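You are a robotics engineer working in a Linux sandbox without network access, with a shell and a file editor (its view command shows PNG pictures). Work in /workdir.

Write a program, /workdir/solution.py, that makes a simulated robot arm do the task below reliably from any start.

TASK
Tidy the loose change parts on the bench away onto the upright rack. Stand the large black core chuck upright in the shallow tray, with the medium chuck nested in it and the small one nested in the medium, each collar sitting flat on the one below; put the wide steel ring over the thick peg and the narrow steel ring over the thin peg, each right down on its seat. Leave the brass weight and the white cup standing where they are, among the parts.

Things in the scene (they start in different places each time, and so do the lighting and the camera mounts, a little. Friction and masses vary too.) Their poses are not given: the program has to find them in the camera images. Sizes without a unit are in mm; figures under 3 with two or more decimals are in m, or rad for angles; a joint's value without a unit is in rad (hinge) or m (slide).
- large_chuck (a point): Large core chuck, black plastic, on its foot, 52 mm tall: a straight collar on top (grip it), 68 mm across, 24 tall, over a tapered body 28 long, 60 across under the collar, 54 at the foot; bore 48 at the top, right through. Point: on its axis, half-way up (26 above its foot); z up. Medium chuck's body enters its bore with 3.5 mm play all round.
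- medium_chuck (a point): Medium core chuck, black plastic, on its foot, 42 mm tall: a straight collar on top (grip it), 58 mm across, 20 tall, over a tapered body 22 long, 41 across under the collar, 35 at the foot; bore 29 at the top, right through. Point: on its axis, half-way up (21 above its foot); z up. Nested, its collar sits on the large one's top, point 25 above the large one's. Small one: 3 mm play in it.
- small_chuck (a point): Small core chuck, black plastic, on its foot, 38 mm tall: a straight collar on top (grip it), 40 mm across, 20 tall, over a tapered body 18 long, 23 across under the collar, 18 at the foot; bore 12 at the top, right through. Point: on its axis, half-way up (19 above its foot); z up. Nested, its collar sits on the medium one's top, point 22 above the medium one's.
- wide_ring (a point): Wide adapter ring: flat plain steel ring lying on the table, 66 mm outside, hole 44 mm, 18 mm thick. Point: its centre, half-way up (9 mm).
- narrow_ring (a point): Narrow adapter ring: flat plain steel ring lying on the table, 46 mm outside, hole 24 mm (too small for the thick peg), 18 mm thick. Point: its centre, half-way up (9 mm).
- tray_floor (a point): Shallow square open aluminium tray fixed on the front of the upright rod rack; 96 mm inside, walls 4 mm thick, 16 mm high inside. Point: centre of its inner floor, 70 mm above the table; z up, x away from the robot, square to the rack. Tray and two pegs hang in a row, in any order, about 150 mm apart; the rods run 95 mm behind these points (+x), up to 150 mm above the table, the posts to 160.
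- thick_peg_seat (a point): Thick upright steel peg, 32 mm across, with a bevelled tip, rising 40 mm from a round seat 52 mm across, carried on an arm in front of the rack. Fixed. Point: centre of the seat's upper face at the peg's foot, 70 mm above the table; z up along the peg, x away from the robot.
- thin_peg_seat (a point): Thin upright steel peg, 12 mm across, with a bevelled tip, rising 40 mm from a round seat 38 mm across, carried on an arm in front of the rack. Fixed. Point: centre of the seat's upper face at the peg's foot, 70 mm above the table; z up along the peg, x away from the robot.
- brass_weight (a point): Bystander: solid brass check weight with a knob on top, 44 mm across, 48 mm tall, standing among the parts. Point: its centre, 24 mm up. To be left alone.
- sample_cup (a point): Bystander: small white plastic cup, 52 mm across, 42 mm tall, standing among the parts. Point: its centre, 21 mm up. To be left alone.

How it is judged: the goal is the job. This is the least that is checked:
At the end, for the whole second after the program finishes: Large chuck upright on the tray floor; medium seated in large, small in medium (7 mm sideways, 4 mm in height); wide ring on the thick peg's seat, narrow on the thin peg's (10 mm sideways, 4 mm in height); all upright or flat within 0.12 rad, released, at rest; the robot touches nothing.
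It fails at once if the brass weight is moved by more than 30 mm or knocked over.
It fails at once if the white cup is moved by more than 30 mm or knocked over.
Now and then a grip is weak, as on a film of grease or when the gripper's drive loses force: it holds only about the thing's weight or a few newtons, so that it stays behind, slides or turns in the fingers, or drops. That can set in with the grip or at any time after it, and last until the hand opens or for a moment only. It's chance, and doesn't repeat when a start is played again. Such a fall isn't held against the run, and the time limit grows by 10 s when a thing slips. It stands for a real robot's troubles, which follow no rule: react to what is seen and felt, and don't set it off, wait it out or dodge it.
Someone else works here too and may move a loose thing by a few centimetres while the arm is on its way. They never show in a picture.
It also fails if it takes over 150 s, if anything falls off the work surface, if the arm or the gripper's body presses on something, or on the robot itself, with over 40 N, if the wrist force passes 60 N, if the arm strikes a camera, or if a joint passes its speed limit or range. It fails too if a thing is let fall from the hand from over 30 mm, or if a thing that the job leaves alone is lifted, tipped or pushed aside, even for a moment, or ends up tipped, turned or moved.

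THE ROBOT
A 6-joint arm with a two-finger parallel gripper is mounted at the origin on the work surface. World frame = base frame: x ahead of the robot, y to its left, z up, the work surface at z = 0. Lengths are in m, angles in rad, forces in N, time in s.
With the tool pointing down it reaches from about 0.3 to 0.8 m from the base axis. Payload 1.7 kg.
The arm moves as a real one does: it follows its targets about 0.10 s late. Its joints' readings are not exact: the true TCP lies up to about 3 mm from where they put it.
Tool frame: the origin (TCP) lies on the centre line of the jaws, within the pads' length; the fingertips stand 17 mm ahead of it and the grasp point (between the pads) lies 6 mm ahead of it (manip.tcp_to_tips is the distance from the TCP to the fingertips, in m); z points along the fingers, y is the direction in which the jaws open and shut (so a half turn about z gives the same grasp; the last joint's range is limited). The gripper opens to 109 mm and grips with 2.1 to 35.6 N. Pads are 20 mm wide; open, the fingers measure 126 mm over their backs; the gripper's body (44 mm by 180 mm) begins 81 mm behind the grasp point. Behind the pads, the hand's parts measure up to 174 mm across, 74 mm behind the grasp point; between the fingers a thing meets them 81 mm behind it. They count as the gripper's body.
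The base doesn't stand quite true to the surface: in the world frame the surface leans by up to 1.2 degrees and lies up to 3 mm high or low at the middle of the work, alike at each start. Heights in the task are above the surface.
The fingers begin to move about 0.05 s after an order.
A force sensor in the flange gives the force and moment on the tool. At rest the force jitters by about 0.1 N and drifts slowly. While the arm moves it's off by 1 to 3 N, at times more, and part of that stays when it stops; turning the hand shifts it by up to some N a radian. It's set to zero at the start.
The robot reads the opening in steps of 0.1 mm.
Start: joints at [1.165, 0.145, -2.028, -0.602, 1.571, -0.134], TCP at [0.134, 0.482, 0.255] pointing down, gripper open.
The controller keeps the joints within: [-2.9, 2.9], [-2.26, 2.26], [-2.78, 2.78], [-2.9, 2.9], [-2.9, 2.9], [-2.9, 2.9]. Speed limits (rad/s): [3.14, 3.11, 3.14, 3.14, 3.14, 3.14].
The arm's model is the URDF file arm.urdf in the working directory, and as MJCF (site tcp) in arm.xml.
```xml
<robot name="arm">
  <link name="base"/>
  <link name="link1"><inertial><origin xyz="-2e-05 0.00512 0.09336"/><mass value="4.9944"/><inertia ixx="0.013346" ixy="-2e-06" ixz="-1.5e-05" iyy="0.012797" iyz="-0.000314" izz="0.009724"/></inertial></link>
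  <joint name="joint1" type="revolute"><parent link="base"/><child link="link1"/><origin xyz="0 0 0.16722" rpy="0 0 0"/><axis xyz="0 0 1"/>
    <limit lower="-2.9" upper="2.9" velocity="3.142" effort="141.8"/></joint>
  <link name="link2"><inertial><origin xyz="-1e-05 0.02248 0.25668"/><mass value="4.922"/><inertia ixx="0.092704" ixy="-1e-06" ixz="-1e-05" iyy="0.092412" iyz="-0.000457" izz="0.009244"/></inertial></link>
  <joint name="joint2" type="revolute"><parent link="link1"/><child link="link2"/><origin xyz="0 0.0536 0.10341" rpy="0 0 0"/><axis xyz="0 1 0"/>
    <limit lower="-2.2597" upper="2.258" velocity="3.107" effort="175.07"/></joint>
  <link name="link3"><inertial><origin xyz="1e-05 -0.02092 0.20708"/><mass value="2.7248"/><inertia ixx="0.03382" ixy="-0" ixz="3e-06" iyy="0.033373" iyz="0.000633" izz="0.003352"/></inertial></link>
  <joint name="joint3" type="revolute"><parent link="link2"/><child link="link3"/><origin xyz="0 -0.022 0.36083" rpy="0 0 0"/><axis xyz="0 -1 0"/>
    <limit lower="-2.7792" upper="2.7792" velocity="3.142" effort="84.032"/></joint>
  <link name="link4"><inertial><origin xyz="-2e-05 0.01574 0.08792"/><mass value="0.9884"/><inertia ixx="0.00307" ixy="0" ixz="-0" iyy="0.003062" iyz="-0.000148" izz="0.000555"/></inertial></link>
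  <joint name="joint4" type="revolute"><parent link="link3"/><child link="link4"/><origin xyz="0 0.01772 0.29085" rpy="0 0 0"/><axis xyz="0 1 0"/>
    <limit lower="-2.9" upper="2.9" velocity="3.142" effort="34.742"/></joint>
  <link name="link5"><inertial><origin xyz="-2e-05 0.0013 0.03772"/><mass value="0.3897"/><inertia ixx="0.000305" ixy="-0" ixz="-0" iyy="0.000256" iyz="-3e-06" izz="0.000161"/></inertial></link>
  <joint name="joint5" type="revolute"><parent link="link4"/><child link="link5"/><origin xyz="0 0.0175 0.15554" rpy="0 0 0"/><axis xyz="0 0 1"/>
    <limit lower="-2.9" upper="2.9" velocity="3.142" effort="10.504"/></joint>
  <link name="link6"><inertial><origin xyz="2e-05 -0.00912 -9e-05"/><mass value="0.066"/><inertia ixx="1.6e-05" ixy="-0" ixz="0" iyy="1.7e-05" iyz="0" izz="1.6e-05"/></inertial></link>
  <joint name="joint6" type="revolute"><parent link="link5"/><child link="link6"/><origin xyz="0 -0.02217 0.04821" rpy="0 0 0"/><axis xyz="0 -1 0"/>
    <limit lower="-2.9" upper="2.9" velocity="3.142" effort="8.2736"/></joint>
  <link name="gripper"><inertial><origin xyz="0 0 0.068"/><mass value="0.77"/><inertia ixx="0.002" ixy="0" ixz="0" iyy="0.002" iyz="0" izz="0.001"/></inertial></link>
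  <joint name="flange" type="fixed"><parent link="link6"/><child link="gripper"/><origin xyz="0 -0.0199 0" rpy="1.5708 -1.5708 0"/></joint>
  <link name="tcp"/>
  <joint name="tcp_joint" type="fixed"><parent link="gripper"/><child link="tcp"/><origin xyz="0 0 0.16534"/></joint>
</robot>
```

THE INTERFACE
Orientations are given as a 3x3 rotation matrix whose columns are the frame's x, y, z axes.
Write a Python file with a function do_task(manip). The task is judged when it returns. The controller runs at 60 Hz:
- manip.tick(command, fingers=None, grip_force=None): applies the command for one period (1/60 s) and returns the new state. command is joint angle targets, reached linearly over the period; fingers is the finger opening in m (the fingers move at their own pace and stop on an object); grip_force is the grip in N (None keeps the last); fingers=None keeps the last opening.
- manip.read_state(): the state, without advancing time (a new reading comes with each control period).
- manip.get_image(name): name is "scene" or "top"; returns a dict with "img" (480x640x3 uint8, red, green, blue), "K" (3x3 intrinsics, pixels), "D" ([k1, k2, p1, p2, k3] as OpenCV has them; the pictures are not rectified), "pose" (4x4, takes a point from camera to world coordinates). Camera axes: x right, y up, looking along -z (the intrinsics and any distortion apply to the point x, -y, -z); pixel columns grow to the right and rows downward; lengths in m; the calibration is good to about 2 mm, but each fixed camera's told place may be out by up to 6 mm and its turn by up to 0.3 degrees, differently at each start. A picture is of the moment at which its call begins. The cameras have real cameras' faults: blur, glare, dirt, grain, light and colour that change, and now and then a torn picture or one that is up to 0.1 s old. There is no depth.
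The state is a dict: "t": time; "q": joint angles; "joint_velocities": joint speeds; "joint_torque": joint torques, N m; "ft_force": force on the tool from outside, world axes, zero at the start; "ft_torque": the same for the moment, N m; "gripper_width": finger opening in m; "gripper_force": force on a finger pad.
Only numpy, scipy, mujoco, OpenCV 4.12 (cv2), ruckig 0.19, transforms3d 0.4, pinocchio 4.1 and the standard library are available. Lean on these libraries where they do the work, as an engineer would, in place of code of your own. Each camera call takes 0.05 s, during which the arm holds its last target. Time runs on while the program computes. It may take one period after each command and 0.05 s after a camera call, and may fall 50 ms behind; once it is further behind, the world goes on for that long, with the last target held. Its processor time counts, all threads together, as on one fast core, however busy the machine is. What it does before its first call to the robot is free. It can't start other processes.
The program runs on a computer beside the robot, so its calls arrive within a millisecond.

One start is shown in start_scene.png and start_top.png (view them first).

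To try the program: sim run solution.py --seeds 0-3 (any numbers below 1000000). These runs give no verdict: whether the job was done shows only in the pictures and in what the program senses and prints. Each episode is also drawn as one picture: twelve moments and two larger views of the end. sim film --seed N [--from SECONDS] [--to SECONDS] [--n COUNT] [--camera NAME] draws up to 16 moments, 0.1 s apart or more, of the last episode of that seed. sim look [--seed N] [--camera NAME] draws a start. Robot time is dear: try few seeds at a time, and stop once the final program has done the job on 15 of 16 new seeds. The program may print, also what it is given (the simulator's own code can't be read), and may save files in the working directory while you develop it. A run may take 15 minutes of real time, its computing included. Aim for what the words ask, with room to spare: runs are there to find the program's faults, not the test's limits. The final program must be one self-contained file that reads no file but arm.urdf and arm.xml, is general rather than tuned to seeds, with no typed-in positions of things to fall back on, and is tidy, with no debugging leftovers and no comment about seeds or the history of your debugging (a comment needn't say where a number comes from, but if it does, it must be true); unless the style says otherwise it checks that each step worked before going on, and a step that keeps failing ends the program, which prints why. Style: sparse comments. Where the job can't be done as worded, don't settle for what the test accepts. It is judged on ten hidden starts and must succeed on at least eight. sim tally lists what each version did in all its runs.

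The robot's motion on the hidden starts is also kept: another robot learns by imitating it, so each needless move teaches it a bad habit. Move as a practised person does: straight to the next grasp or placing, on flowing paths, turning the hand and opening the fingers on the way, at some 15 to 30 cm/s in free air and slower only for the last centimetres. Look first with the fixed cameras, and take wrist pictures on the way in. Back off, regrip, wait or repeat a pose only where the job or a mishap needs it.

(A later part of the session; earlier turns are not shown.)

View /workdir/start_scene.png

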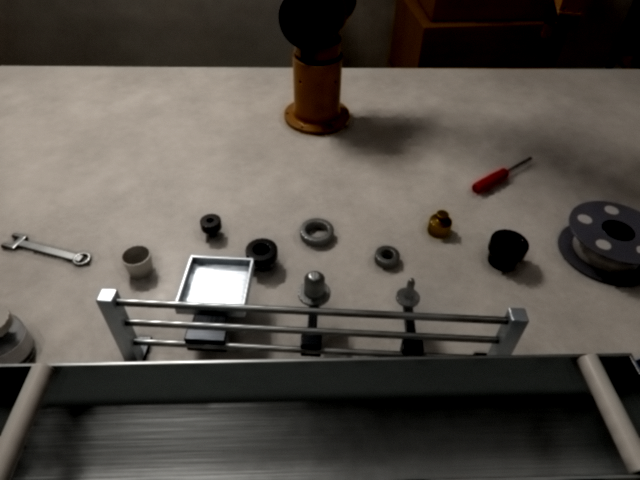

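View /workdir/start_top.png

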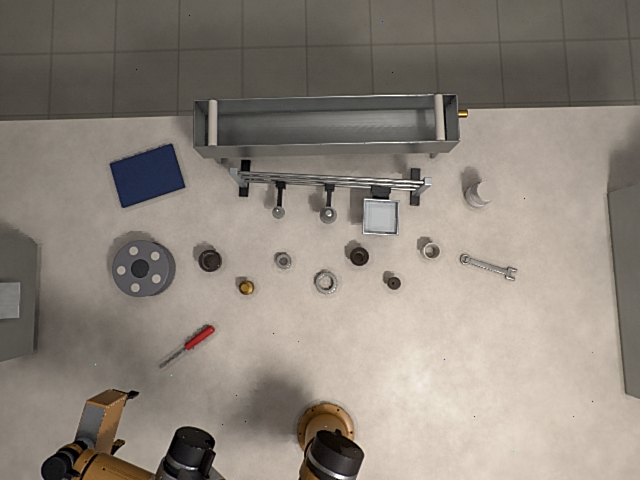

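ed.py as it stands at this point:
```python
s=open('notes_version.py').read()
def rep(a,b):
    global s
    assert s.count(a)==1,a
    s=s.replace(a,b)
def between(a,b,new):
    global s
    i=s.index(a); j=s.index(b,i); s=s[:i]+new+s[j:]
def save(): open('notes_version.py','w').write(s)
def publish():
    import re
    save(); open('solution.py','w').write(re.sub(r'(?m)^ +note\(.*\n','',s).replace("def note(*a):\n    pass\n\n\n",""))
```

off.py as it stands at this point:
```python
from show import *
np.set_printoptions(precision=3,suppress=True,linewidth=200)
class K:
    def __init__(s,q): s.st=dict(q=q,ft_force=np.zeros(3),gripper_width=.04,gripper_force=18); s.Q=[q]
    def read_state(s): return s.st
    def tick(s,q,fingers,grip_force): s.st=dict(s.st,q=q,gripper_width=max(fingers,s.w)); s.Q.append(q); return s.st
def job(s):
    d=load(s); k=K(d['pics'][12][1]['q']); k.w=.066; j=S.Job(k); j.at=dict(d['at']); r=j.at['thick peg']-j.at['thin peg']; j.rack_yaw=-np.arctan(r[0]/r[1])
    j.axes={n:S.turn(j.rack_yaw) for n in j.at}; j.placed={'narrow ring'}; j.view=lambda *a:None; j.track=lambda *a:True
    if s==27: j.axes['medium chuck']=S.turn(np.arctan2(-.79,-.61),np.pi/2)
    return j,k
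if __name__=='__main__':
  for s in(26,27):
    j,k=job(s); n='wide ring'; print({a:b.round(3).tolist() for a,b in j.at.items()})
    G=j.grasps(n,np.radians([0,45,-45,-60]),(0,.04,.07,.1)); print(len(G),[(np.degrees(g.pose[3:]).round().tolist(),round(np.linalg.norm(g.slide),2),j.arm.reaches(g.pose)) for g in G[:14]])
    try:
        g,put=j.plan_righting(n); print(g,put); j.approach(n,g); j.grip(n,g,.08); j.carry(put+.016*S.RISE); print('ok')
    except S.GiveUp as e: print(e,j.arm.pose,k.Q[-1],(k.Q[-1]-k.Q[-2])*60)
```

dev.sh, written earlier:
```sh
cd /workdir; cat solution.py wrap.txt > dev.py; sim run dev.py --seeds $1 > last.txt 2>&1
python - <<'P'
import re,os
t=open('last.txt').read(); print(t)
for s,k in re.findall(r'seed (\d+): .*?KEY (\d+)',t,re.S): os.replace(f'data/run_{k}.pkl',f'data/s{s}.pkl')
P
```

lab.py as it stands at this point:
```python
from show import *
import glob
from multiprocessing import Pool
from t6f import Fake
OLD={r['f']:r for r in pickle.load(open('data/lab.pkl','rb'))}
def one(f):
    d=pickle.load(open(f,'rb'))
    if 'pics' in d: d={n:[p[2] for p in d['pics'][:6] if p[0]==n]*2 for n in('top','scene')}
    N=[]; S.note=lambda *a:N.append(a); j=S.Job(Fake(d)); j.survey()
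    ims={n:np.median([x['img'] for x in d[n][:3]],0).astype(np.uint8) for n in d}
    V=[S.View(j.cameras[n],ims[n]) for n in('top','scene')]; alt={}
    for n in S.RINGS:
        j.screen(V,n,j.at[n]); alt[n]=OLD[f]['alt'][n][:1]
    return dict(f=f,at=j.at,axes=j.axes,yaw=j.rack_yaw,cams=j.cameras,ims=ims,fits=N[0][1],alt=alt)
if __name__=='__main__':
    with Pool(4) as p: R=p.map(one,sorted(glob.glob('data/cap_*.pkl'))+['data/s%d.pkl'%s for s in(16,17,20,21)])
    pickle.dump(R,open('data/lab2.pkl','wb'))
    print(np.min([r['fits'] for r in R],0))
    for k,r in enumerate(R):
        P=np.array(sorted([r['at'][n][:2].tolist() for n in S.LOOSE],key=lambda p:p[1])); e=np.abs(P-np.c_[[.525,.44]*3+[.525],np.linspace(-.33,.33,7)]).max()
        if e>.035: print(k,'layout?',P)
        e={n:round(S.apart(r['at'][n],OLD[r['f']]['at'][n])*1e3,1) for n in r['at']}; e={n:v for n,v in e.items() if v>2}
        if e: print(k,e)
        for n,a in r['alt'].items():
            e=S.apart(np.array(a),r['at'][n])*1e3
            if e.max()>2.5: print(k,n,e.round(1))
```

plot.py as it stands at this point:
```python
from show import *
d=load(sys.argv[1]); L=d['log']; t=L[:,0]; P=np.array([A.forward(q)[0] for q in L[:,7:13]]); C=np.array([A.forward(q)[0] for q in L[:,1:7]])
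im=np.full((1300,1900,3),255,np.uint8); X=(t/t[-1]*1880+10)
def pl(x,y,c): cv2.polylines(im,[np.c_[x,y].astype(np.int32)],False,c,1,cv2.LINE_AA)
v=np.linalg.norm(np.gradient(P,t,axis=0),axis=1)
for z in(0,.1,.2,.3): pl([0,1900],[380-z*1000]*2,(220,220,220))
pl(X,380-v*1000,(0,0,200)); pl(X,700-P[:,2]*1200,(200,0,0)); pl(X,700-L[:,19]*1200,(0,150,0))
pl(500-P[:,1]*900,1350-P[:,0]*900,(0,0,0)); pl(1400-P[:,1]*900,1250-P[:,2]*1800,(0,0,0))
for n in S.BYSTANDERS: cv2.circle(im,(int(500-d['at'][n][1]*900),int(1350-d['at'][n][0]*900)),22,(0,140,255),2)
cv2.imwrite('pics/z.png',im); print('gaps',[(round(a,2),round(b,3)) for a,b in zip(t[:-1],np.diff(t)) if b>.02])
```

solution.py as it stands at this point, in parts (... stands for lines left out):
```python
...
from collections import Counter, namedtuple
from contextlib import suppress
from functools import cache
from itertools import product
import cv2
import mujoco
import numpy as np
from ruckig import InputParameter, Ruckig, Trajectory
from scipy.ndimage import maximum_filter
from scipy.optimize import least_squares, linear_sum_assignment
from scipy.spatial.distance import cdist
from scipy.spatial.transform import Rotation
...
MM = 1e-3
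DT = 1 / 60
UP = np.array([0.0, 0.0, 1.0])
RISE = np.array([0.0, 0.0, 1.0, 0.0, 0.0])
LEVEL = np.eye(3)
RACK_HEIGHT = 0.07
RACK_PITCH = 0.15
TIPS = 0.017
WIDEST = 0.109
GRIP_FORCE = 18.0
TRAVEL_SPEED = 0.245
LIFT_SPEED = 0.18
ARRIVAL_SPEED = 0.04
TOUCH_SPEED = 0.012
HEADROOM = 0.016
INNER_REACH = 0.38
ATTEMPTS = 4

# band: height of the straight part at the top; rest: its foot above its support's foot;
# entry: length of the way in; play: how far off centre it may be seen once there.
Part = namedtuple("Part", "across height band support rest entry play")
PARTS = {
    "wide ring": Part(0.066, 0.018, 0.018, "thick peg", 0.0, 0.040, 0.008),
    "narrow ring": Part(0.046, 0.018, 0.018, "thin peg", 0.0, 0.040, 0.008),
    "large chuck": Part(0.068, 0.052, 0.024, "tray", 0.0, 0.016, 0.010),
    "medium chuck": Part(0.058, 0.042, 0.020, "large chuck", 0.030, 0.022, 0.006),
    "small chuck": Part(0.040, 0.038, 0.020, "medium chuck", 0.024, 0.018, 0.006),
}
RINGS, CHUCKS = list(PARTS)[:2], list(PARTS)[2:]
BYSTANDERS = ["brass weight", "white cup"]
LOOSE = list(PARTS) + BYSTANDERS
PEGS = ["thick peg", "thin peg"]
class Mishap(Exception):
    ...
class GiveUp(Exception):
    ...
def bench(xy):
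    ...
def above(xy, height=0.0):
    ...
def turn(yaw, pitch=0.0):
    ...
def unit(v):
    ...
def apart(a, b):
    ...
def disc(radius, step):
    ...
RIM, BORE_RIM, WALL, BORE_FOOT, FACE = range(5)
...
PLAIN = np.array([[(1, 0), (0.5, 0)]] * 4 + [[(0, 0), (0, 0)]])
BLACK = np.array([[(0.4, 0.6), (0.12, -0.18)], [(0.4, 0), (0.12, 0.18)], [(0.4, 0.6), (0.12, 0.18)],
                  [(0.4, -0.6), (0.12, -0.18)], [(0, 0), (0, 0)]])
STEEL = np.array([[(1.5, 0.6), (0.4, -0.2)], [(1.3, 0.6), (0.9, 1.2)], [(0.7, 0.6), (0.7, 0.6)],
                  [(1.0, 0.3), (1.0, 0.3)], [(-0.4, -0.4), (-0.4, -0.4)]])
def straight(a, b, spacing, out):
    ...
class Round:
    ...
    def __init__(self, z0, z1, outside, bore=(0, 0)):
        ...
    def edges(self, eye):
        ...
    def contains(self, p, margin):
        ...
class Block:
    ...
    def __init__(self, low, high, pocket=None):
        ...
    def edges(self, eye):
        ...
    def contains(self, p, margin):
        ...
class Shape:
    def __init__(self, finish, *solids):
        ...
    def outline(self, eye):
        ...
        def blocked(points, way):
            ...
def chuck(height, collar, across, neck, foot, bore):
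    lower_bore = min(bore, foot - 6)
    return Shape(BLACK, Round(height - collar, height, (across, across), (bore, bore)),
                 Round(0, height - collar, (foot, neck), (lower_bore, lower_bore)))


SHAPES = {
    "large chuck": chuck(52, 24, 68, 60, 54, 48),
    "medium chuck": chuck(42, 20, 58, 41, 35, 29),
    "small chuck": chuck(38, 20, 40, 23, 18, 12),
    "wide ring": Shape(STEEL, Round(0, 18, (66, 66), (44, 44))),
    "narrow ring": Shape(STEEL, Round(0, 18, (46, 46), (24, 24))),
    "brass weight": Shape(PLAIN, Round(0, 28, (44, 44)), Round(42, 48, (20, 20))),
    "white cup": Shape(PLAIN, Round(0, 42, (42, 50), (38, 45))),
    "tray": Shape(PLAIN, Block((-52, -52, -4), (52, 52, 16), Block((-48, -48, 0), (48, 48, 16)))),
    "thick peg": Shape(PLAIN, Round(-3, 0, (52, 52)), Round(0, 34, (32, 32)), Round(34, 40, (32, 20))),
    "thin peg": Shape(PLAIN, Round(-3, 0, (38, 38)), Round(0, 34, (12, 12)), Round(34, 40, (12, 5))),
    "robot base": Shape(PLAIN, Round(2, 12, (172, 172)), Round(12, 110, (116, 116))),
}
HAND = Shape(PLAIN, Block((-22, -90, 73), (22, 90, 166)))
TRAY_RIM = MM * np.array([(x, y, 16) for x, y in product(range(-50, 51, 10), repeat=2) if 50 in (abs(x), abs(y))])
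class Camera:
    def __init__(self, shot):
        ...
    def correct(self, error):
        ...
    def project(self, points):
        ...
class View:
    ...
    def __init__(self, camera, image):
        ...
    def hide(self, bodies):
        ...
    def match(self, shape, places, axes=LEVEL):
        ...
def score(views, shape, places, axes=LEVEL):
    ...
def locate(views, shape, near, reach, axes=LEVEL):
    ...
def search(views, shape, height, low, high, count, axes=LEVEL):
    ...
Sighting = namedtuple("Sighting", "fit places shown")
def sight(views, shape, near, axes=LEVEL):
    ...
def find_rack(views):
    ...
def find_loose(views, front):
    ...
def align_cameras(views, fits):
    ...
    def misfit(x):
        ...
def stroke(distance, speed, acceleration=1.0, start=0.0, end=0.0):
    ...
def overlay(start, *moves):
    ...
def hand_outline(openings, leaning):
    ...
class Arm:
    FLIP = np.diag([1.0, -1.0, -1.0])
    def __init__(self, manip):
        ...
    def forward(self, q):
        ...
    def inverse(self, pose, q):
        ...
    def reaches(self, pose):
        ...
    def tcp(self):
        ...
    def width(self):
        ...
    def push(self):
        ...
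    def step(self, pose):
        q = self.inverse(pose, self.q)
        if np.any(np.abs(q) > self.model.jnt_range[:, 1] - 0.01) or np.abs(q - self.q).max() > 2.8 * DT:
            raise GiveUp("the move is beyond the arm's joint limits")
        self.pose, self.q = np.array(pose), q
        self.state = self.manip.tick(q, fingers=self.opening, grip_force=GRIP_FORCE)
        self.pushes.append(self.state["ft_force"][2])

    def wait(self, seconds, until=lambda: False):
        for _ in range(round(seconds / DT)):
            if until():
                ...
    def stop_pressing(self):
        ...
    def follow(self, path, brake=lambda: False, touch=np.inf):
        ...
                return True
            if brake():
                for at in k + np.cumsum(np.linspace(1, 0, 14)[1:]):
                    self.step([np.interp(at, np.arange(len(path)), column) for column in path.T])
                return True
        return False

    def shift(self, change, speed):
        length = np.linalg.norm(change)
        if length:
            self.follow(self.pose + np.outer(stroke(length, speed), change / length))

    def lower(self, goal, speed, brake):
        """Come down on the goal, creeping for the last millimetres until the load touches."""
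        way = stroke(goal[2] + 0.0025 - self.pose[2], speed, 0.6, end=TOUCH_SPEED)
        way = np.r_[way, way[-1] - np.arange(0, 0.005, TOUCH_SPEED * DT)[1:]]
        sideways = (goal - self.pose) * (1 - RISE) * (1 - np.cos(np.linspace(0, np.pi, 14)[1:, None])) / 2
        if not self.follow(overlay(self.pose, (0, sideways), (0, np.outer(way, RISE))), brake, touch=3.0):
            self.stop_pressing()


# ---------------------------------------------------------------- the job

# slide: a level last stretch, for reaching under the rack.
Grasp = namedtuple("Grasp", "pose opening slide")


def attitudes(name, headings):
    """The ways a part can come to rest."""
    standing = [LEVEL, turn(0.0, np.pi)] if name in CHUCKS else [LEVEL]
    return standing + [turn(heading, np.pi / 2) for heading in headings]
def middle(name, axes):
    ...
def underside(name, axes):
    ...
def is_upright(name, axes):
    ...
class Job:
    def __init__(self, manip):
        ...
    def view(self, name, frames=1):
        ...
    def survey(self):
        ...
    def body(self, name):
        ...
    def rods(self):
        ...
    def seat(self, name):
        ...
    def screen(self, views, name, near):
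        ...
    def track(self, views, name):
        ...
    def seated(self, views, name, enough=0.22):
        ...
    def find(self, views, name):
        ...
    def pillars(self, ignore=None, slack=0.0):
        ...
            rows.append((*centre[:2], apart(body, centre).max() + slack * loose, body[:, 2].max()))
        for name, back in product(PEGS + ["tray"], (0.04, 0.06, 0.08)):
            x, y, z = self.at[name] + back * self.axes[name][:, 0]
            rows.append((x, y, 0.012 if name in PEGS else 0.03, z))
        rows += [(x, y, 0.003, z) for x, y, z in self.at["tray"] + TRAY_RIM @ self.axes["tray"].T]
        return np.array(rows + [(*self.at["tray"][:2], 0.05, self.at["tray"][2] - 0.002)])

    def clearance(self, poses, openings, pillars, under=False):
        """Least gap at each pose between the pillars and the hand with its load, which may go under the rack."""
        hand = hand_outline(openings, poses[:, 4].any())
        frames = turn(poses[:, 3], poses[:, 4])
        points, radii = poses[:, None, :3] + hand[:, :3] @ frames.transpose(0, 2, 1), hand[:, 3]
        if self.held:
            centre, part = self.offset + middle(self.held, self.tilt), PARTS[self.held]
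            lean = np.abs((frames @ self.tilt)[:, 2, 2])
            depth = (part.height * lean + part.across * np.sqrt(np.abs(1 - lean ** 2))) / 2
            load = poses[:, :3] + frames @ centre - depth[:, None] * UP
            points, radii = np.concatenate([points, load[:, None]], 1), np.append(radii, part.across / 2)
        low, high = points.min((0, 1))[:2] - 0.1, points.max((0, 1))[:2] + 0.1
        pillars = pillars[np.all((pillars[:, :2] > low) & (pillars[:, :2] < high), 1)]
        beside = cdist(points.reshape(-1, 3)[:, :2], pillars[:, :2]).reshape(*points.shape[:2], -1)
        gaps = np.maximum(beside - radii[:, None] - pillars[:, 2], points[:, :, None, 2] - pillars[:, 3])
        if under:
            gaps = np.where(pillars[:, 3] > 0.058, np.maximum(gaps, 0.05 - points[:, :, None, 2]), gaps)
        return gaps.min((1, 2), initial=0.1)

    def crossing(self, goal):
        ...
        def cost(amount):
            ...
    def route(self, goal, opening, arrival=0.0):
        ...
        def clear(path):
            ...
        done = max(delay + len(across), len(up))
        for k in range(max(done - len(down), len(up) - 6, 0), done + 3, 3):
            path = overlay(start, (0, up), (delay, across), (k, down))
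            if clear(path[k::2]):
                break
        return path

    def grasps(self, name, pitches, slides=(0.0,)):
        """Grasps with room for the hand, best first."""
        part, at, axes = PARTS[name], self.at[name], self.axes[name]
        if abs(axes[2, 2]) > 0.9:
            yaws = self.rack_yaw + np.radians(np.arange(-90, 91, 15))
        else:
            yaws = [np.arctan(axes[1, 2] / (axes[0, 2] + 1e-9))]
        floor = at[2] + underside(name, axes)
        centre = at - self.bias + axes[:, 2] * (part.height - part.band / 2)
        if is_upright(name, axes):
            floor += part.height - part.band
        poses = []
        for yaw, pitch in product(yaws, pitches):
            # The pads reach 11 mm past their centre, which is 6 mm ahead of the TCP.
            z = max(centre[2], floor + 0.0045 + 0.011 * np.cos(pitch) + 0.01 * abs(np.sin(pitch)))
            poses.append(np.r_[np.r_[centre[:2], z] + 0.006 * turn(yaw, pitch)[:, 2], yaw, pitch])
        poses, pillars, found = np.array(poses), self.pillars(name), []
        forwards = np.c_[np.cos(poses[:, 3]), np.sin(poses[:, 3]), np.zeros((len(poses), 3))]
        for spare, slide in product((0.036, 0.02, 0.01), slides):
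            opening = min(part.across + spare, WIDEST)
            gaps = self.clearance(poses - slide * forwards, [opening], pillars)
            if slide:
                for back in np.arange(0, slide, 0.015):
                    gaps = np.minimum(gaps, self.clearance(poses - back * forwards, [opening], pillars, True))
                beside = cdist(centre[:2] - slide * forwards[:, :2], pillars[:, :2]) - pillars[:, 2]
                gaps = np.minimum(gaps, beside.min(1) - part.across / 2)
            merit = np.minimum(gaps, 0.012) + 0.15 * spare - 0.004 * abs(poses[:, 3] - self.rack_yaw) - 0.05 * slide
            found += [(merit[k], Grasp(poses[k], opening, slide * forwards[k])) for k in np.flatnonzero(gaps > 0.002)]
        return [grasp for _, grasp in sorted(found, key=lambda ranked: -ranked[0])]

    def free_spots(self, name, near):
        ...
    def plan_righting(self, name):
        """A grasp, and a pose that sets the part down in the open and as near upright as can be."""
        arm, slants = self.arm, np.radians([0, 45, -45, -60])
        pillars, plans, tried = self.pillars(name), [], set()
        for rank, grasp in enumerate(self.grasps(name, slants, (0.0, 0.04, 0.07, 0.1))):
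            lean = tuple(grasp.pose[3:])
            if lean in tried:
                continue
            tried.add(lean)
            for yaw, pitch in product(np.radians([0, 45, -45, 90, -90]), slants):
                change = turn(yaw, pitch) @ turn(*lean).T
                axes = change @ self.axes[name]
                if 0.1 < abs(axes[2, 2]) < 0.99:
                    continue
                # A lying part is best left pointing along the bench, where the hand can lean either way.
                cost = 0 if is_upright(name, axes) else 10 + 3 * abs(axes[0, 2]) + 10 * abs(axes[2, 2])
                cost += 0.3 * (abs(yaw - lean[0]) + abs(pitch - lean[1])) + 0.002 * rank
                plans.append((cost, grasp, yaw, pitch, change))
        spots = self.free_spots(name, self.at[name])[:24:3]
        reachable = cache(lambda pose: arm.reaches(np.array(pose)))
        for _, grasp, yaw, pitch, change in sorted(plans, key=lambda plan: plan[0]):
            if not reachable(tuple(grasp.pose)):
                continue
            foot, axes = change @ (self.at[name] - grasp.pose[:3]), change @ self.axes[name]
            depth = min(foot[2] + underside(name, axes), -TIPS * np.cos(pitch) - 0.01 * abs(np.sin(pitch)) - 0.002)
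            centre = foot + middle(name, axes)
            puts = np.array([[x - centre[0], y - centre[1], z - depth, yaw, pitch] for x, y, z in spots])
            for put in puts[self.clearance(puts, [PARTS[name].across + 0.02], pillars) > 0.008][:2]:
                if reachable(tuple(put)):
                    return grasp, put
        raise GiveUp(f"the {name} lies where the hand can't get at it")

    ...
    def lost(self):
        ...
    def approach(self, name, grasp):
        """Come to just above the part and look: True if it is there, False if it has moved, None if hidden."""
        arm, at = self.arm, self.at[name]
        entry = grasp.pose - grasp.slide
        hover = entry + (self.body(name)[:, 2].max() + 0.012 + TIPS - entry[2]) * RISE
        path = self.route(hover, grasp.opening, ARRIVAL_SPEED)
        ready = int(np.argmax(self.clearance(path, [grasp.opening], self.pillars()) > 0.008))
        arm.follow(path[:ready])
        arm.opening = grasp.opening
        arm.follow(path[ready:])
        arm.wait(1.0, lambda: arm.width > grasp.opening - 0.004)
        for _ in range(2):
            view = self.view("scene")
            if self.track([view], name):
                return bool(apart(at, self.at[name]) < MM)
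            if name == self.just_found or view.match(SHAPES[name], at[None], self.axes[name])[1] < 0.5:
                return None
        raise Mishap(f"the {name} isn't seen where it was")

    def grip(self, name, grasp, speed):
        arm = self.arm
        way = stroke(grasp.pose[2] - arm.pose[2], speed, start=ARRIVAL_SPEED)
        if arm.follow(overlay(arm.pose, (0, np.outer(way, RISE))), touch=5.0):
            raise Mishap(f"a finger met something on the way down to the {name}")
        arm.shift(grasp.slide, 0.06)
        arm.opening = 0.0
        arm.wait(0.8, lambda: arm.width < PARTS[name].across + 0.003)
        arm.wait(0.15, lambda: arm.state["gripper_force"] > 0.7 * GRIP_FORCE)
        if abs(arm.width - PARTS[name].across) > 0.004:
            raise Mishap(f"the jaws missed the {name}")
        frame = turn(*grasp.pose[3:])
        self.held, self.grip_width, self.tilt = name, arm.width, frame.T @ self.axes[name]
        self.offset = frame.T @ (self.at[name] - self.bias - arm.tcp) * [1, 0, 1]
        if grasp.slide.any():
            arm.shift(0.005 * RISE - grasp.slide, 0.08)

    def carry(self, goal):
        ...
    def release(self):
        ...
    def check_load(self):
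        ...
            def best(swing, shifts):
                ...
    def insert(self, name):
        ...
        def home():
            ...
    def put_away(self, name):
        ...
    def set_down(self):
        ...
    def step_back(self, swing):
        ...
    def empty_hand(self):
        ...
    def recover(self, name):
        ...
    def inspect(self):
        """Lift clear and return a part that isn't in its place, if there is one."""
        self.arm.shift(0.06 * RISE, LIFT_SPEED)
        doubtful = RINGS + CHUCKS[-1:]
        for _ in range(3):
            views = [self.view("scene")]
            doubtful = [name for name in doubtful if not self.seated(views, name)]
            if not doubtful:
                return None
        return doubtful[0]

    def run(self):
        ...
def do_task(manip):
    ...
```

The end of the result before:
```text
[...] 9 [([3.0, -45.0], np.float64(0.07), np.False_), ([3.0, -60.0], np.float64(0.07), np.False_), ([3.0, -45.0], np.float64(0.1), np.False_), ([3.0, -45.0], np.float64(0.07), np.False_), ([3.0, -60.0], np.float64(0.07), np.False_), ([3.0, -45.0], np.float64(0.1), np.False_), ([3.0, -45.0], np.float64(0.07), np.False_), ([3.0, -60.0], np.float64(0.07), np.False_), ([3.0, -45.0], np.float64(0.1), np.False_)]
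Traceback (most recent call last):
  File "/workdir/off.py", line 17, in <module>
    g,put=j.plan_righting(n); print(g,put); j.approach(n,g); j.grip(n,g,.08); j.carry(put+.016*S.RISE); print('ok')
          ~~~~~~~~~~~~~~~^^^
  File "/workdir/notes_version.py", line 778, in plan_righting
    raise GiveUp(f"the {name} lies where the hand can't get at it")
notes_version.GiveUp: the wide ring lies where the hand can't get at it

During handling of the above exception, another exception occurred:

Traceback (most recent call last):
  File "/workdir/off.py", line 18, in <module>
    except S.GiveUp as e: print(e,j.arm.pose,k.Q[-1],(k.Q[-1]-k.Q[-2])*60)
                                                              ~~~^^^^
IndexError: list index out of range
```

```bash
cd /workdir; python - <<'E'
from ed import rep,between,publish
between("        q = self.inverse(pose, self.q)\n        if np.any","    def wait(",'''        q = self.inverse(pose, self.q)
        jump = np.abs(q - self.q).max()
        if jump > 0.2 or np.any(np.abs(q) > self.model.jnt_range[:, 1] - 0.01):
            raise GiveUp("the move is beyond the arm's joint limits")
        for target in np.linspace(self.q, q, 2 + int(jump / (JOINT_SPEED * DT)))[1:]:
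            self.state = self.manip.tick(target, fingers=self.opening, grip_force=GRIP_FORCE)
            self.pushes.append(self.state["ft_force"][2])
        self.pose, self.q = np.array(pose), q

''')
rep("HEADROOM = 0.016","JOINT_SPEED = 2.0\nHEADROOM = 0.016")
rep("[0, 45, -45, -60]","[0, 45, -45, 60, -60]")
publish()
E
cat > off2.py <<'E'
from off import *
from multiprocessing import Pool
R=pickle.load(open('data/lab2.pkl','rb')); q0=load(26)['pics'][12][1]['q']; orig=S.Job.grasps
def one(i):
    rg=np.random.default_rng(i); r=R[i%60]; n=['wide ring','narrow ring','medium chuck','large chuck'][i%4]; out=[]
    xy=[rg.uniform(.56,.66),rg.uniform(-.22,.22)]; ax=S.LEVEL if 'ring' in n else [S.turn(0.,np.pi),S.turn(rg.uniform(0,6.28),np.pi/2)][i//4%2]
    for slides in (0,1):
        k=K(q0); k.w=S.PARTS[n].across; j=S.Job(k); j.at,j.axes,j.rack_yaw=dict(r['at']),dict(r['axes']),r['yaw']; j.view=lambda *a:None; j.track=lambda *a:True
        j.at[n]=S.above(xy-S.middle(n,ax)[:2],-S.underside(n,ax)); j.axes[n]=ax; j.insert=lambda n:None
        S.Job.grasps=orig if slides else (lambda s,n,p,sl=(0.,):orig(s,n,[a for a in p if abs(a)<1]))
        try: j.put_away(n); out.append('ok')
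        except (S.GiveUp,S.Mishap) as e: out.append(str(e)[-12:])
    return tuple(out)
from collections import Counter
with Pool(4) as p: print(Counter(p.map(one,range(120))))
E
OMP_NUM_THREADS=1 python off2.py
```

```text
Counter({("'t get at it", "'t get at it"): 62, ('ok', 'ok'): 51, ("'t get at it", 'ok'): 6, (' up standing', ' up standing'): 1})
```

```bash
cd /workdir; python - <<'E'
from ed import rep,between,publish
rep("[0, 45, -45, 60, -60]","[0, 45, -45]")
rep("""# slide: a level last stretch, for reaching under the rack.
Grasp = namedtuple("Grasp", "pose opening slide")""","""Grasp = namedtuple("Grasp", "pose opening")""")
rep("def grasps(self, name, pitches, slides=(0.0,)):","def grasps(self, name, pitches):")
between("        forwards = np.c_","        return [grasp for _, grasp",'''        for spare in (0.036, 0.02, 0.01):
            opening = min(part.across + spare, WIDEST)
            gaps = self.clearance(poses, [opening], pillars)
            merit = np.minimum(gaps, 0.012) + 0.15 * spare - 0.004 * abs(poses[:, 3] - self.rack_yaw)
            found += [(merit[k], Grasp(poses[k], opening)) for k in np.flatnonzero(gaps > 0.002)]
''')
rep("self.grasps(name, slants, (0.0, 0.04, 0.07, 0.1))","self.grasps(name, slants)")
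rep("""        entry = grasp.pose - grasp.slide
        hover = entry + (self.body(name)[:, 2].max() + 0.012 + TIPS - entry[2]) * RISE""","""        hover = grasp.pose + (self.body(name)[:, 2].max() + 0.012 + TIPS - grasp.pose[2]) * RISE""")
rep("        arm.shift(grasp.slide, 0.06)\n","")
rep("""        if grasp.slide.any():
            arm.shift(0.005 * RISE - grasp.slide, 0.08)
""","")
between("    def shift(self","    def lower(self","")
rep("self.arm.shift(0.06 * RISE, LIFT_SPEED)","self.arm.follow(self.arm.pose + np.outer(stroke(0.06, LIFT_SPEED), RISE))")
rep("arm.follow(overlay(arm.pose, (0, np.outer(way, RISE))), touch=5.0)","arm.follow(arm.pose + np.outer(way, RISE), touch=5.0)")
rep(", pillars, under=False):",", pillars):"); rep(", which may go under the rack.",".")
between("        if under:","        return gaps.min","")
publish()
E
cat > off3.py <<'E'
from off import *
from multiprocessing import Pool
import time
R=pickle.load(open('data/lab2.pkl','rb')); q0=np.array([1.165, 0.145, -2.028, -0.602, 1.571, -0.134])
def one(i):
    rg=np.random.default_rng(i); r=R[i%60]; k=K(q0); j=S.Job(k); j.at,j.axes,j.rack_yaw=dict(r['at']),dict(r['axes']),r['yaw']
    a=rg.uniform(0,6.28); j.at['large chuck']=S.above(j.at['large chuck'][:2]+.04*np.array([np.cos(a),np.sin(a)]))
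    j.view=lambda *a:1; j.survey=j.check_load=lambda:None; j.track=lambda *a:True; j.seated=lambda *a:True
    g=j.grasps; Y=[]
    def gr(n,p): k.w=S.PARTS[n].across; o=g(n,p); Y.append((abs(o[0].pose[3]-j.rack_yaw),o[0].opening-k.w) if o else (9,0)); return o
    j.grasps=gr; ro=j.route; T=[]
    def rt(*a): t=time.process_time(); o=ro(*a); T.append(time.process_time()-t); return o
    j.route=rt
    try: j.run()
    except S.GiveUp as e: return i,str(e)
    Q=np.array(k.Q); P=np.array([A.forward(q)[0] for q in Q])
    return [len(Q)/60,np.abs(np.diff(Q,axis=0)).max()*60,np.abs(Q[:,2]).max(),P[120:,2].max(),np.linalg.norm(np.diff(P,axis=0),axis=1).max()*60,max(T),np.max(Y,0)[0],np.min(Y,0)[1]]
with Pool(4) as p: o=p.map(one,range(180))
print([x for x in o if len(x)==2]); o=np.array([x for x in o if len(x)>2]); print('time,qd,q3,zmax,v,cpu,yaw,spare'); print(o.min(0),np.median(o,0),o.max(0),(o[:,6]>.01).mean(),sep='\n')
E
OMP_NUM_THREADS=1 python off3.py
```

```text
[]
time,qd,q3,zmax,v,cpu,yaw,spare
[25.717  0.866  2.098  0.211  0.302  0.009  0.     0.036]
[28.367  1.224  2.474  0.213  0.303  0.017  0.     0.036]
[31.483  1.59   2.629  0.214  0.332  0.045  0.262  0.036]
0.027777777777777776
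```

```bash
cd /workdir; bash dev.sh 28-29 "[('medium chuck',0.55,'open',0.15)]" | grep -v -e KEY -e "track" -e hover -e gripped | cut -c1-250; awk 'length>120{print FILENAME": "FNR": "length}' solution.py; grep -n "note\|slide" solution.py
```

```text
seed 28: ran (55.63 s, 3.06 s of it while the program computed)
  peaks (forces smoothed over 0.04 s; joint_speed as a share of its limit): {'wrist_N': 4.23, 'joint_speed': 0.52}
  printed:
    0.00 #5 survey [0.59, 0.51, 0.53, 0.5, 0.53, 0.54, 0.65, 0.69, 0.76, 0.62]
    0.00 #5 plan wide ring [446.3 -11.2  19.2  -6.8   0. ] 0.102 None
    8.03 #7 touch -0.0002 0.0644
    8.18 #8 seated wide ring 0.4305 [0.4 1.2 0. ]
    8.18 #8 plan narrow ring [ 432.  -227.    17.6   -6.8    0. ] 0.082 None
    14.85 #10 touch 0.0 0.0456
    15.00 #11 seated narrow ring 0.5964 [-0.8  0.8  0. ]
    15.00 #11 plan large chuck [ 516.2 -111.8   45.9   -6.8    0. ] 0.104 None
    19.98 #13 touch -0.0001 0.0668
    20.13 #14 seated large chuck 0.4564 [1.2 2.  0. ]
    20.13 #14 plan medium chuck [425.9 213.   43.1  -6.8   0. ] 0.094 None
    23.92 #15 INJECT ('medium chuck', 0.55, 'open', 0.15) [442.4 167.1 102. ]
    Trying again: the medium chuck slipped out of the fingers.
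    24.78 #16 left -0.0015 [12.8 -3.6 -0.1]
    25.77 #22 seated medium chuck 0.1831 [-6.  -2.8  0. ]
    25.77 #22 find medium chuck 0.6616 [395.6 -12.2  40. ] [    0.     0. -1000.]
    25.77 #22 seated large chuck 0.3924 [ 1.6 -0.4 -0. ]
    25.77 #22 plan medium chuck [  395.6   -20.     21.6 -1577.6   785.4] 0.094 [  400.    -17.4    34.8 -1570.8  -785.4]
    34.23 #23 plan medium chuck [  400.1   -34.9    33.1 -1570.8   785.4] 0.094 [  400.      4.2    37.9 -1570.8  -785.4]
    40.74 #24 plan medium chuck [400.    0.6  44.   -6.8   0. ] 0.094 None
    42.99 #25 plan medium chuck [401.6  -3.4  44.   -6.8   0. ] 0.094 None
    46.89 #27 touch 0.0022 0.0564
    47.04 #28 seated medium chuck 0.3854 [-1.2  0.4  0. ]
    47.04 #28 plan small chuck [ 514.5 -324.7   34.3   -6.8    0. ] 0.076 None
    52.33 #30 touch 0.0006 0.0388
    52.48 #31 seated small chuck 0.3709 [-0.8  2.4  0. ]
    53.17 #32 seated wide ring 0.4813 [0.  0.4 0. ]
    53.17 #32 seated narrow ring 0.7453 [-1.2  0.   0. ]
    53.17 #32 seated small chuck 0.386 [-0.4  0.4  0. ]
    All five parts are on the rack.
seed 29: ran (57.17 s, 3.02 s of it while the program computed)
  peaks (forces smoothed over 0.04 s; joint_speed as a share of its limit): {'wrist_N': 4.16, 'joint_speed': 0.54}
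  printed:
    0.00 #5 survey [0.58, 0.48, 0.53, 0.51, 0.53, 0.55, 0.66, 0.67, 0.67, 0.58]
    0.00 #5 plan narrow ring [513.5 102.1  19.6  16.8   0. ] 0.082 None
    7.72 #7 touch -0.0001 0.0448
    7.88 #8 seated narrow ring 0.4635 [0. 0. 0.]
    7.88 #8 plan wide ring [451.4   9.7  19.3  16.8   0. ] 0.102 None
    13.59 #10 touch -0.0002 0.0665
    13.74 #11 seated wide ring 0.4179 [ 0.4 -0.4 -0. ]
    13.74 #11 plan large chuck [513.1 329.2  49.4  16.8   0. ] 0.104 None
    20.29 #13 touch 0.0002 0.0672
    20.44 #14 seated large chuck 0.4163 [ 1.2 -0.4 -0. ]
    20.44 #14 plan medium chuck [ 530.2 -317.    38.2   16.8    0. ] 0.094 None
    23.89 #15 INJECT ('medium chuck', 0.55, 'open', 0.15) [ 549.2 -276.1   96.1]
    Trying again: the medium chuck slipped out of the fingers.
    24.76 #16 left 0.0528 [-10.8  14.    0.2]
    26.21 #22 seated medium chuck 0.1935 [-0.4 -2.4 -0. ]
    26.21 #22 find medium chuck 0.5159 [ 648.8 -295.4   36.1] [    0.     0. -1000.]
    26.21 #22 seated large chuck 0.3466 [ 1.2 -0.4 -0. ]
    26.21 #22 plan medium chuck [  648.9  -300.4    17.6 -1554.    785.4] 0.094 [  420.   -117.4    31.1 -1570.8  -785.4]
    35.55 #23 plan medium chuck [  420.1  -134.     29.8 -1570.8   785.4] 0.094 [  420.    -95.8    34.2 -1570.8  -785.4]
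    42.07 #24 plan medium chuck [420.1 -99.4  40.6  16.8   0. ] 0.094 None
    47.83 #26 touch -0.0003 0.0565
    47.98 #27 seated medium chuck 0.3997 [ 1.2  0.4 -0. ]
    47.98 #27 plan small chuck [429.8 204.5  39.   16.8   0. ] 0.076 None
    53.87 #29 touch -0.0004 0.0388
    54.02 #30 seated small chuck 0.4185 [0.4 0.8 0. ]
    54.72 #31 seated wide ring 0.3836 [ 0.4 -0.4 -0. ]
    54.72 #31 seated narrow ring 0.5506 [ 0.4  0.  -0. ]
    54.72 #31 seated small chuck 0.371 [ 0.4  0.  -0. ]
    All five parts are on the rack.
seed 28 drawn, picture: /workdir/pics/film_93_28.png
seed 29 drawn, picture: /workdir/pics/film_93_29.png
2 run

834:            # From this camera a slide down looks like a shift outwards, and is the likelier of the two.
838:            slip_fit, swing, slide = max(slips, key=lambda slip: slip[0] - 0.05 * bool(slip[1]))
844:        self.offset = self.offset + frame.T @ slide
```

```bash
cd /workdir; sim run solution.py --seeds 500-507 | tee f1.txt | grep -v printed | cut -c1-260
```

```text
seed 500: ran (35.07 s, 1.08 s of it while the program computed)
  peaks (forces smoothed over 0.04 s; joint_speed as a share of its limit): {'wrist_N': 4.21, 'joint_speed': 0.39}; upsets: ['chuck_large was moved 22 mm at 9.1 s']
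    All five parts are on the rack.
seed 501: ran (33.57 s, 1.09 s of it while the program computed)
  peaks (forces smoothed over 0.04 s; joint_speed as a share of its limit): {'wrist_N': 4.15, 'joint_speed': 0.39}
    All five parts are on the rack.
seed 502: ran (34.36 s, 1.12 s of it while the program computed)
  peaks (forces smoothed over 0.04 s; joint_speed as a share of its limit): {'wrist_N': 4.31, 'joint_speed': 0.39}; upsets: ['chuck_large was moved 20 mm at 5.1 s']
    All five parts are on the rack.
seed 503: ran (33.94 s, 1.02 s of it while the program computed)
  peaks (forces smoothed over 0.04 s; joint_speed as a share of its limit): {'wrist_N': 4.05, 'joint_speed': 0.37}
    All five parts are on the rack.
seed 504: ran (34.69 s, 1.18 s of it while the program computed)
  peaks (forces smoothed over 0.04 s; joint_speed as a share of its limit): {'wrist_N': 4.32, 'joint_speed': 0.39}
    All five parts are on the rack.
seed 505: ran (33.98 s, 1.1 s of it while the program computed)
  peaks (forces smoothed over 0.04 s; joint_speed as a share of its limit): {'wrist_N': 3.3, 'joint_speed': 0.38}
    All five parts are on the rack.
seed 506: ran (33.11 s, 1.01 s of it while the program computed)
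  peaks (forces smoothed over 0.04 s; joint_speed as a share of its limit): {'wrist_N': 3.38, 'joint_speed': 0.36}; upsets: ['chuck_large was moved 34 mm at 3.7 s']
    All five parts are on the rack.
seed 507: ran (33.86 s, 0.97 s of it while the program computed)
  peaks (forces smoothed over 0.04 s; joint_speed as a share of its limit): {'wrist_N': 3.55, 'joint_speed': 0.4}
    All five parts are on the rack.
seed 500 drawn, picture: /workdir/pics/film_101_500.png
seed 501 drawn, picture: /workdir/pics/film_101_501.png
seed 502 drawn, picture: /workdir/pics/film_101_502.png
seed 503 drawn, picture: /workdir/pics/film_101_503.png
seed 504 drawn, picture: /workdir/pics/film_101_504.png
seed 505 drawn, picture: /workdir/pics/film_101_505.png
seed 506 drawn, picture: /workdir/pics/film_101_506.png
seed 507 drawn, picture: /workdir/pics/film_101_507.png
8 run
```

```bash
cd /workdir; sim run solution.py --seeds 508-515 | tee f2.txt | grep -v -e printed -e drawn | cut -c1-260; python - <<'E'
import cv2,glob,numpy as np
T=[]
for s in range(500,516):
    im=cv2.imread(sorted(glob.glob(f'pics/film_*_{s}.png'))[-1]); c=cv2.resize(im[820:1030,680:1120],(660,315),interpolation=cv2.INTER_CUBIC)
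    c=(255*(c/255)**.7).astype(np.uint8); cv2.putText(c,str(s),(5,25),0,.8,(0,0,255),2); T.append(c)
T+=[T[0]*0]*2
cv2.imwrite('pics/z.png',np.vstack([np.hstack(T[i:i+3]) for i in range(0,18,3)]))
E
sim tally solution.py | tail -8
```

View /workdir/pics/z.png

```text
seed 508: ran (33.31 s, 1.02 s of it while the program computed)
  peaks (forces smoothed over 0.04 s; joint_speed as a share of its limit): {'wrist_N': 4.28, 'joint_speed': 0.42}; upsets: ['chuck_large was moved 34 mm at 6.8 s']
    All five parts are on the rack.
seed 509: ran (33.72 s, 1.05 s of it while the program computed)
  peaks (forces smoothed over 0.04 s; joint_speed as a share of its limit): {'wrist_N': 3.64, 'joint_speed': 0.4}
    All five parts are on the rack.
seed 510: ran (33.95 s, 1.05 s of it while the program computed)
  peaks (forces smoothed over 0.04 s; joint_speed as a share of its limit): {'wrist_N': 4.14, 'joint_speed': 0.37}
    All five parts are on the rack.
seed 511: ran (33.76 s, 1.04 s of it while the program computed)
  peaks (forces smoothed over 0.04 s; joint_speed as a share of its limit): {'wrist_N': 4.38, 'joint_speed': 0.38}
    All five parts are on the rack.
seed 512: ran (33.79 s, 1.01 s of it while the program computed)
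  peaks (forces smoothed over 0.04 s; joint_speed as a share of its limit): {'wrist_N': 4.23, 'joint_speed': 0.38}
    All five parts are on the rack.
seed 513: ran (31.52 s, 0.82 s of it while the program computed)
  peaks (forces smoothed over 0.04 s; joint_speed as a share of its limit): {'wrist_N': 4.01, 'joint_speed': 0.37}; upsets: ['chuck_large was moved 31 mm at 5.6 s']
    All five parts are on the rack.
seed 514: ran (35.18 s, 0.84 s of it while the program computed)
  peaks (forces smoothed over 0.04 s; joint_speed as a share of its limit): {'wrist_N': 3.85, 'joint_speed': 0.26}
    All five parts are on the rack.
seed 515: ran (33.41 s, 1.06 s of it while the program computed)
  peaks (forces smoothed over 0.04 s; joint_speed as a share of its limit): {'wrist_N': 4.38, 'joint_speed': 0.44}
    All five parts are on the rack.
8 run
version 10, dev.py: 2 runs, on seeds 20-21; peak wrist force 38 N, highest fall 96 mm, largest shift of a thing to be left alone 0 mm
version 11, dev.py: 1 runs, on seeds 22; peak wrist force 17 N, highest fall 0 mm, largest shift of a thing to be left alone 0 mm
version 12, dev.py: 2 runs, on seeds 23-24; peak wrist force 4 N, highest fall 114 mm, largest shift of a thing to be left alone 0 mm
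version 13, dev.py: 1 runs, on seeds 25; peak wrist force 4 N, highest fall 0 mm, largest shift of a thing to be left alone 0 mm
version 14, dev.py: 2 runs, on seeds 26-27; peak wrist force 4 N, highest fall 56 mm, largest shift of a thing to be left alone 0 mm
version 15, dev.py: 2 runs, on seeds 26-27; peak wrist force 4 N, highest fall 64 mm, largest shift of a thing to be left alone 0 mm
version 16, dev.py: 2 runs, on seeds 28-29; peak wrist force 4 N, highest fall 57 mm, largest shift of a thing to be left alone 0 mm
version 17, solution.py as it stands: 16 runs, on seeds 500-515; peak wrist force 4 N, highest fall 0 mm, largest shift of a thing to be left alone 0 mm
```

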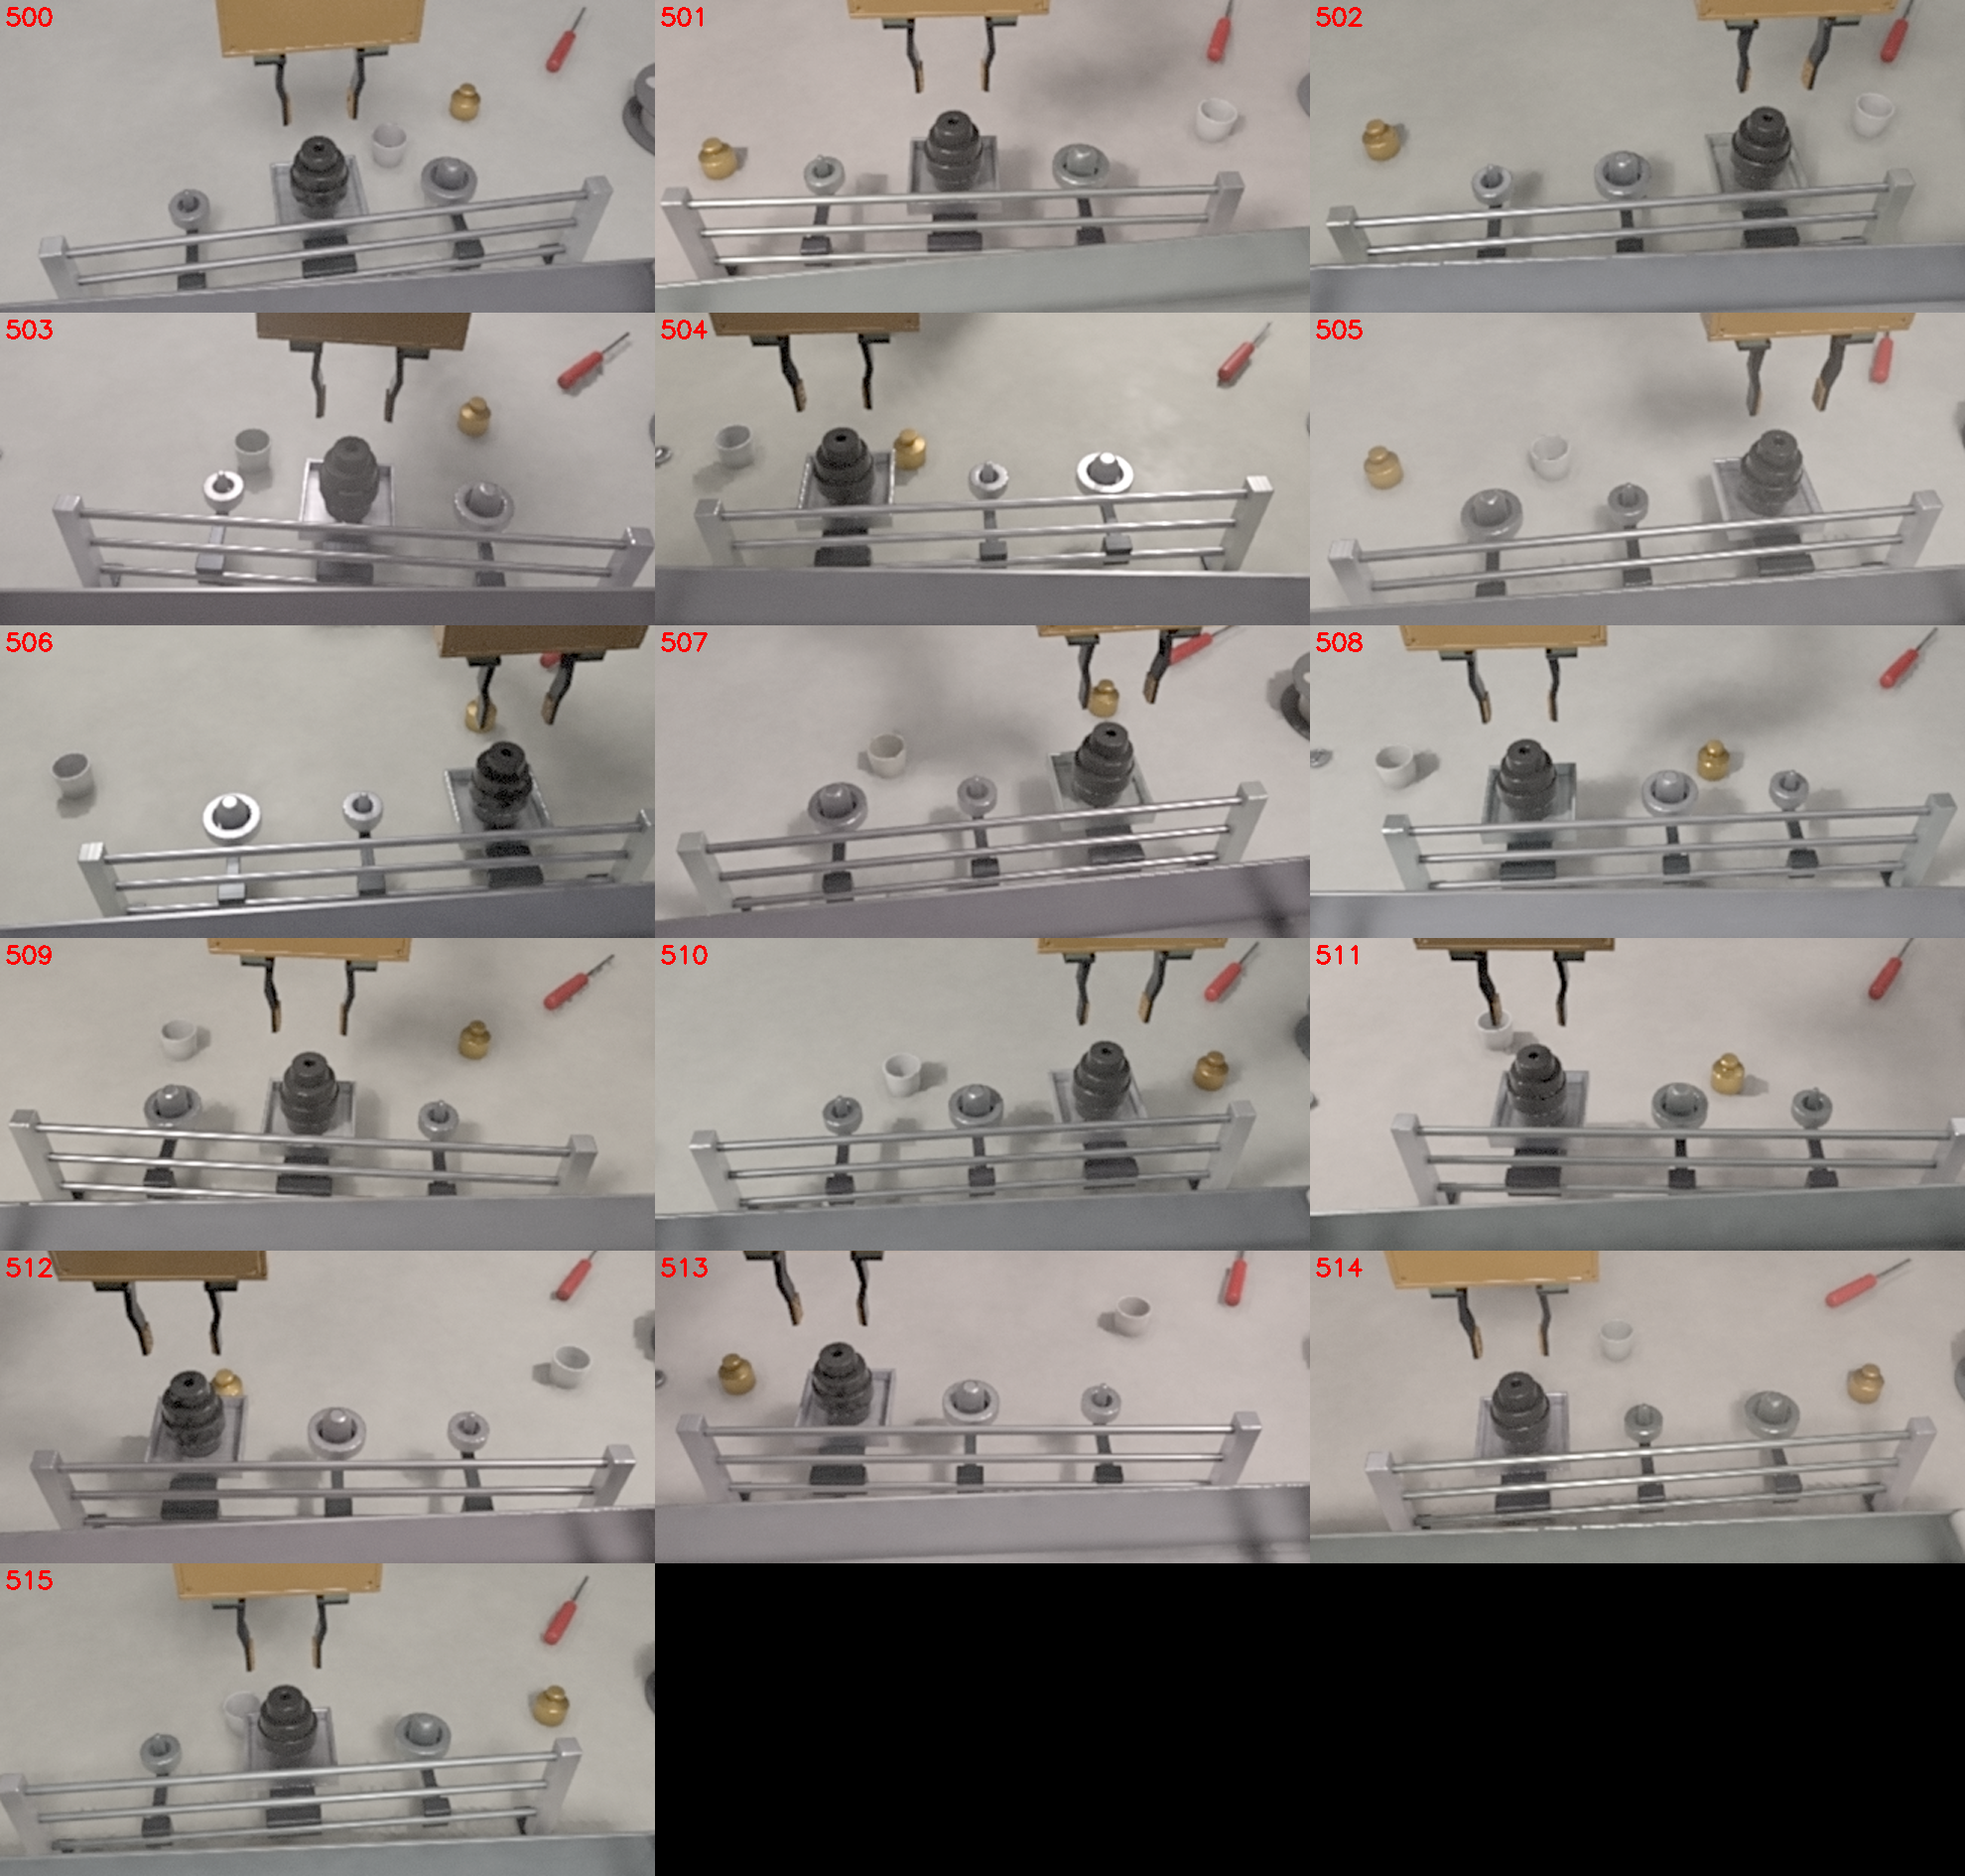

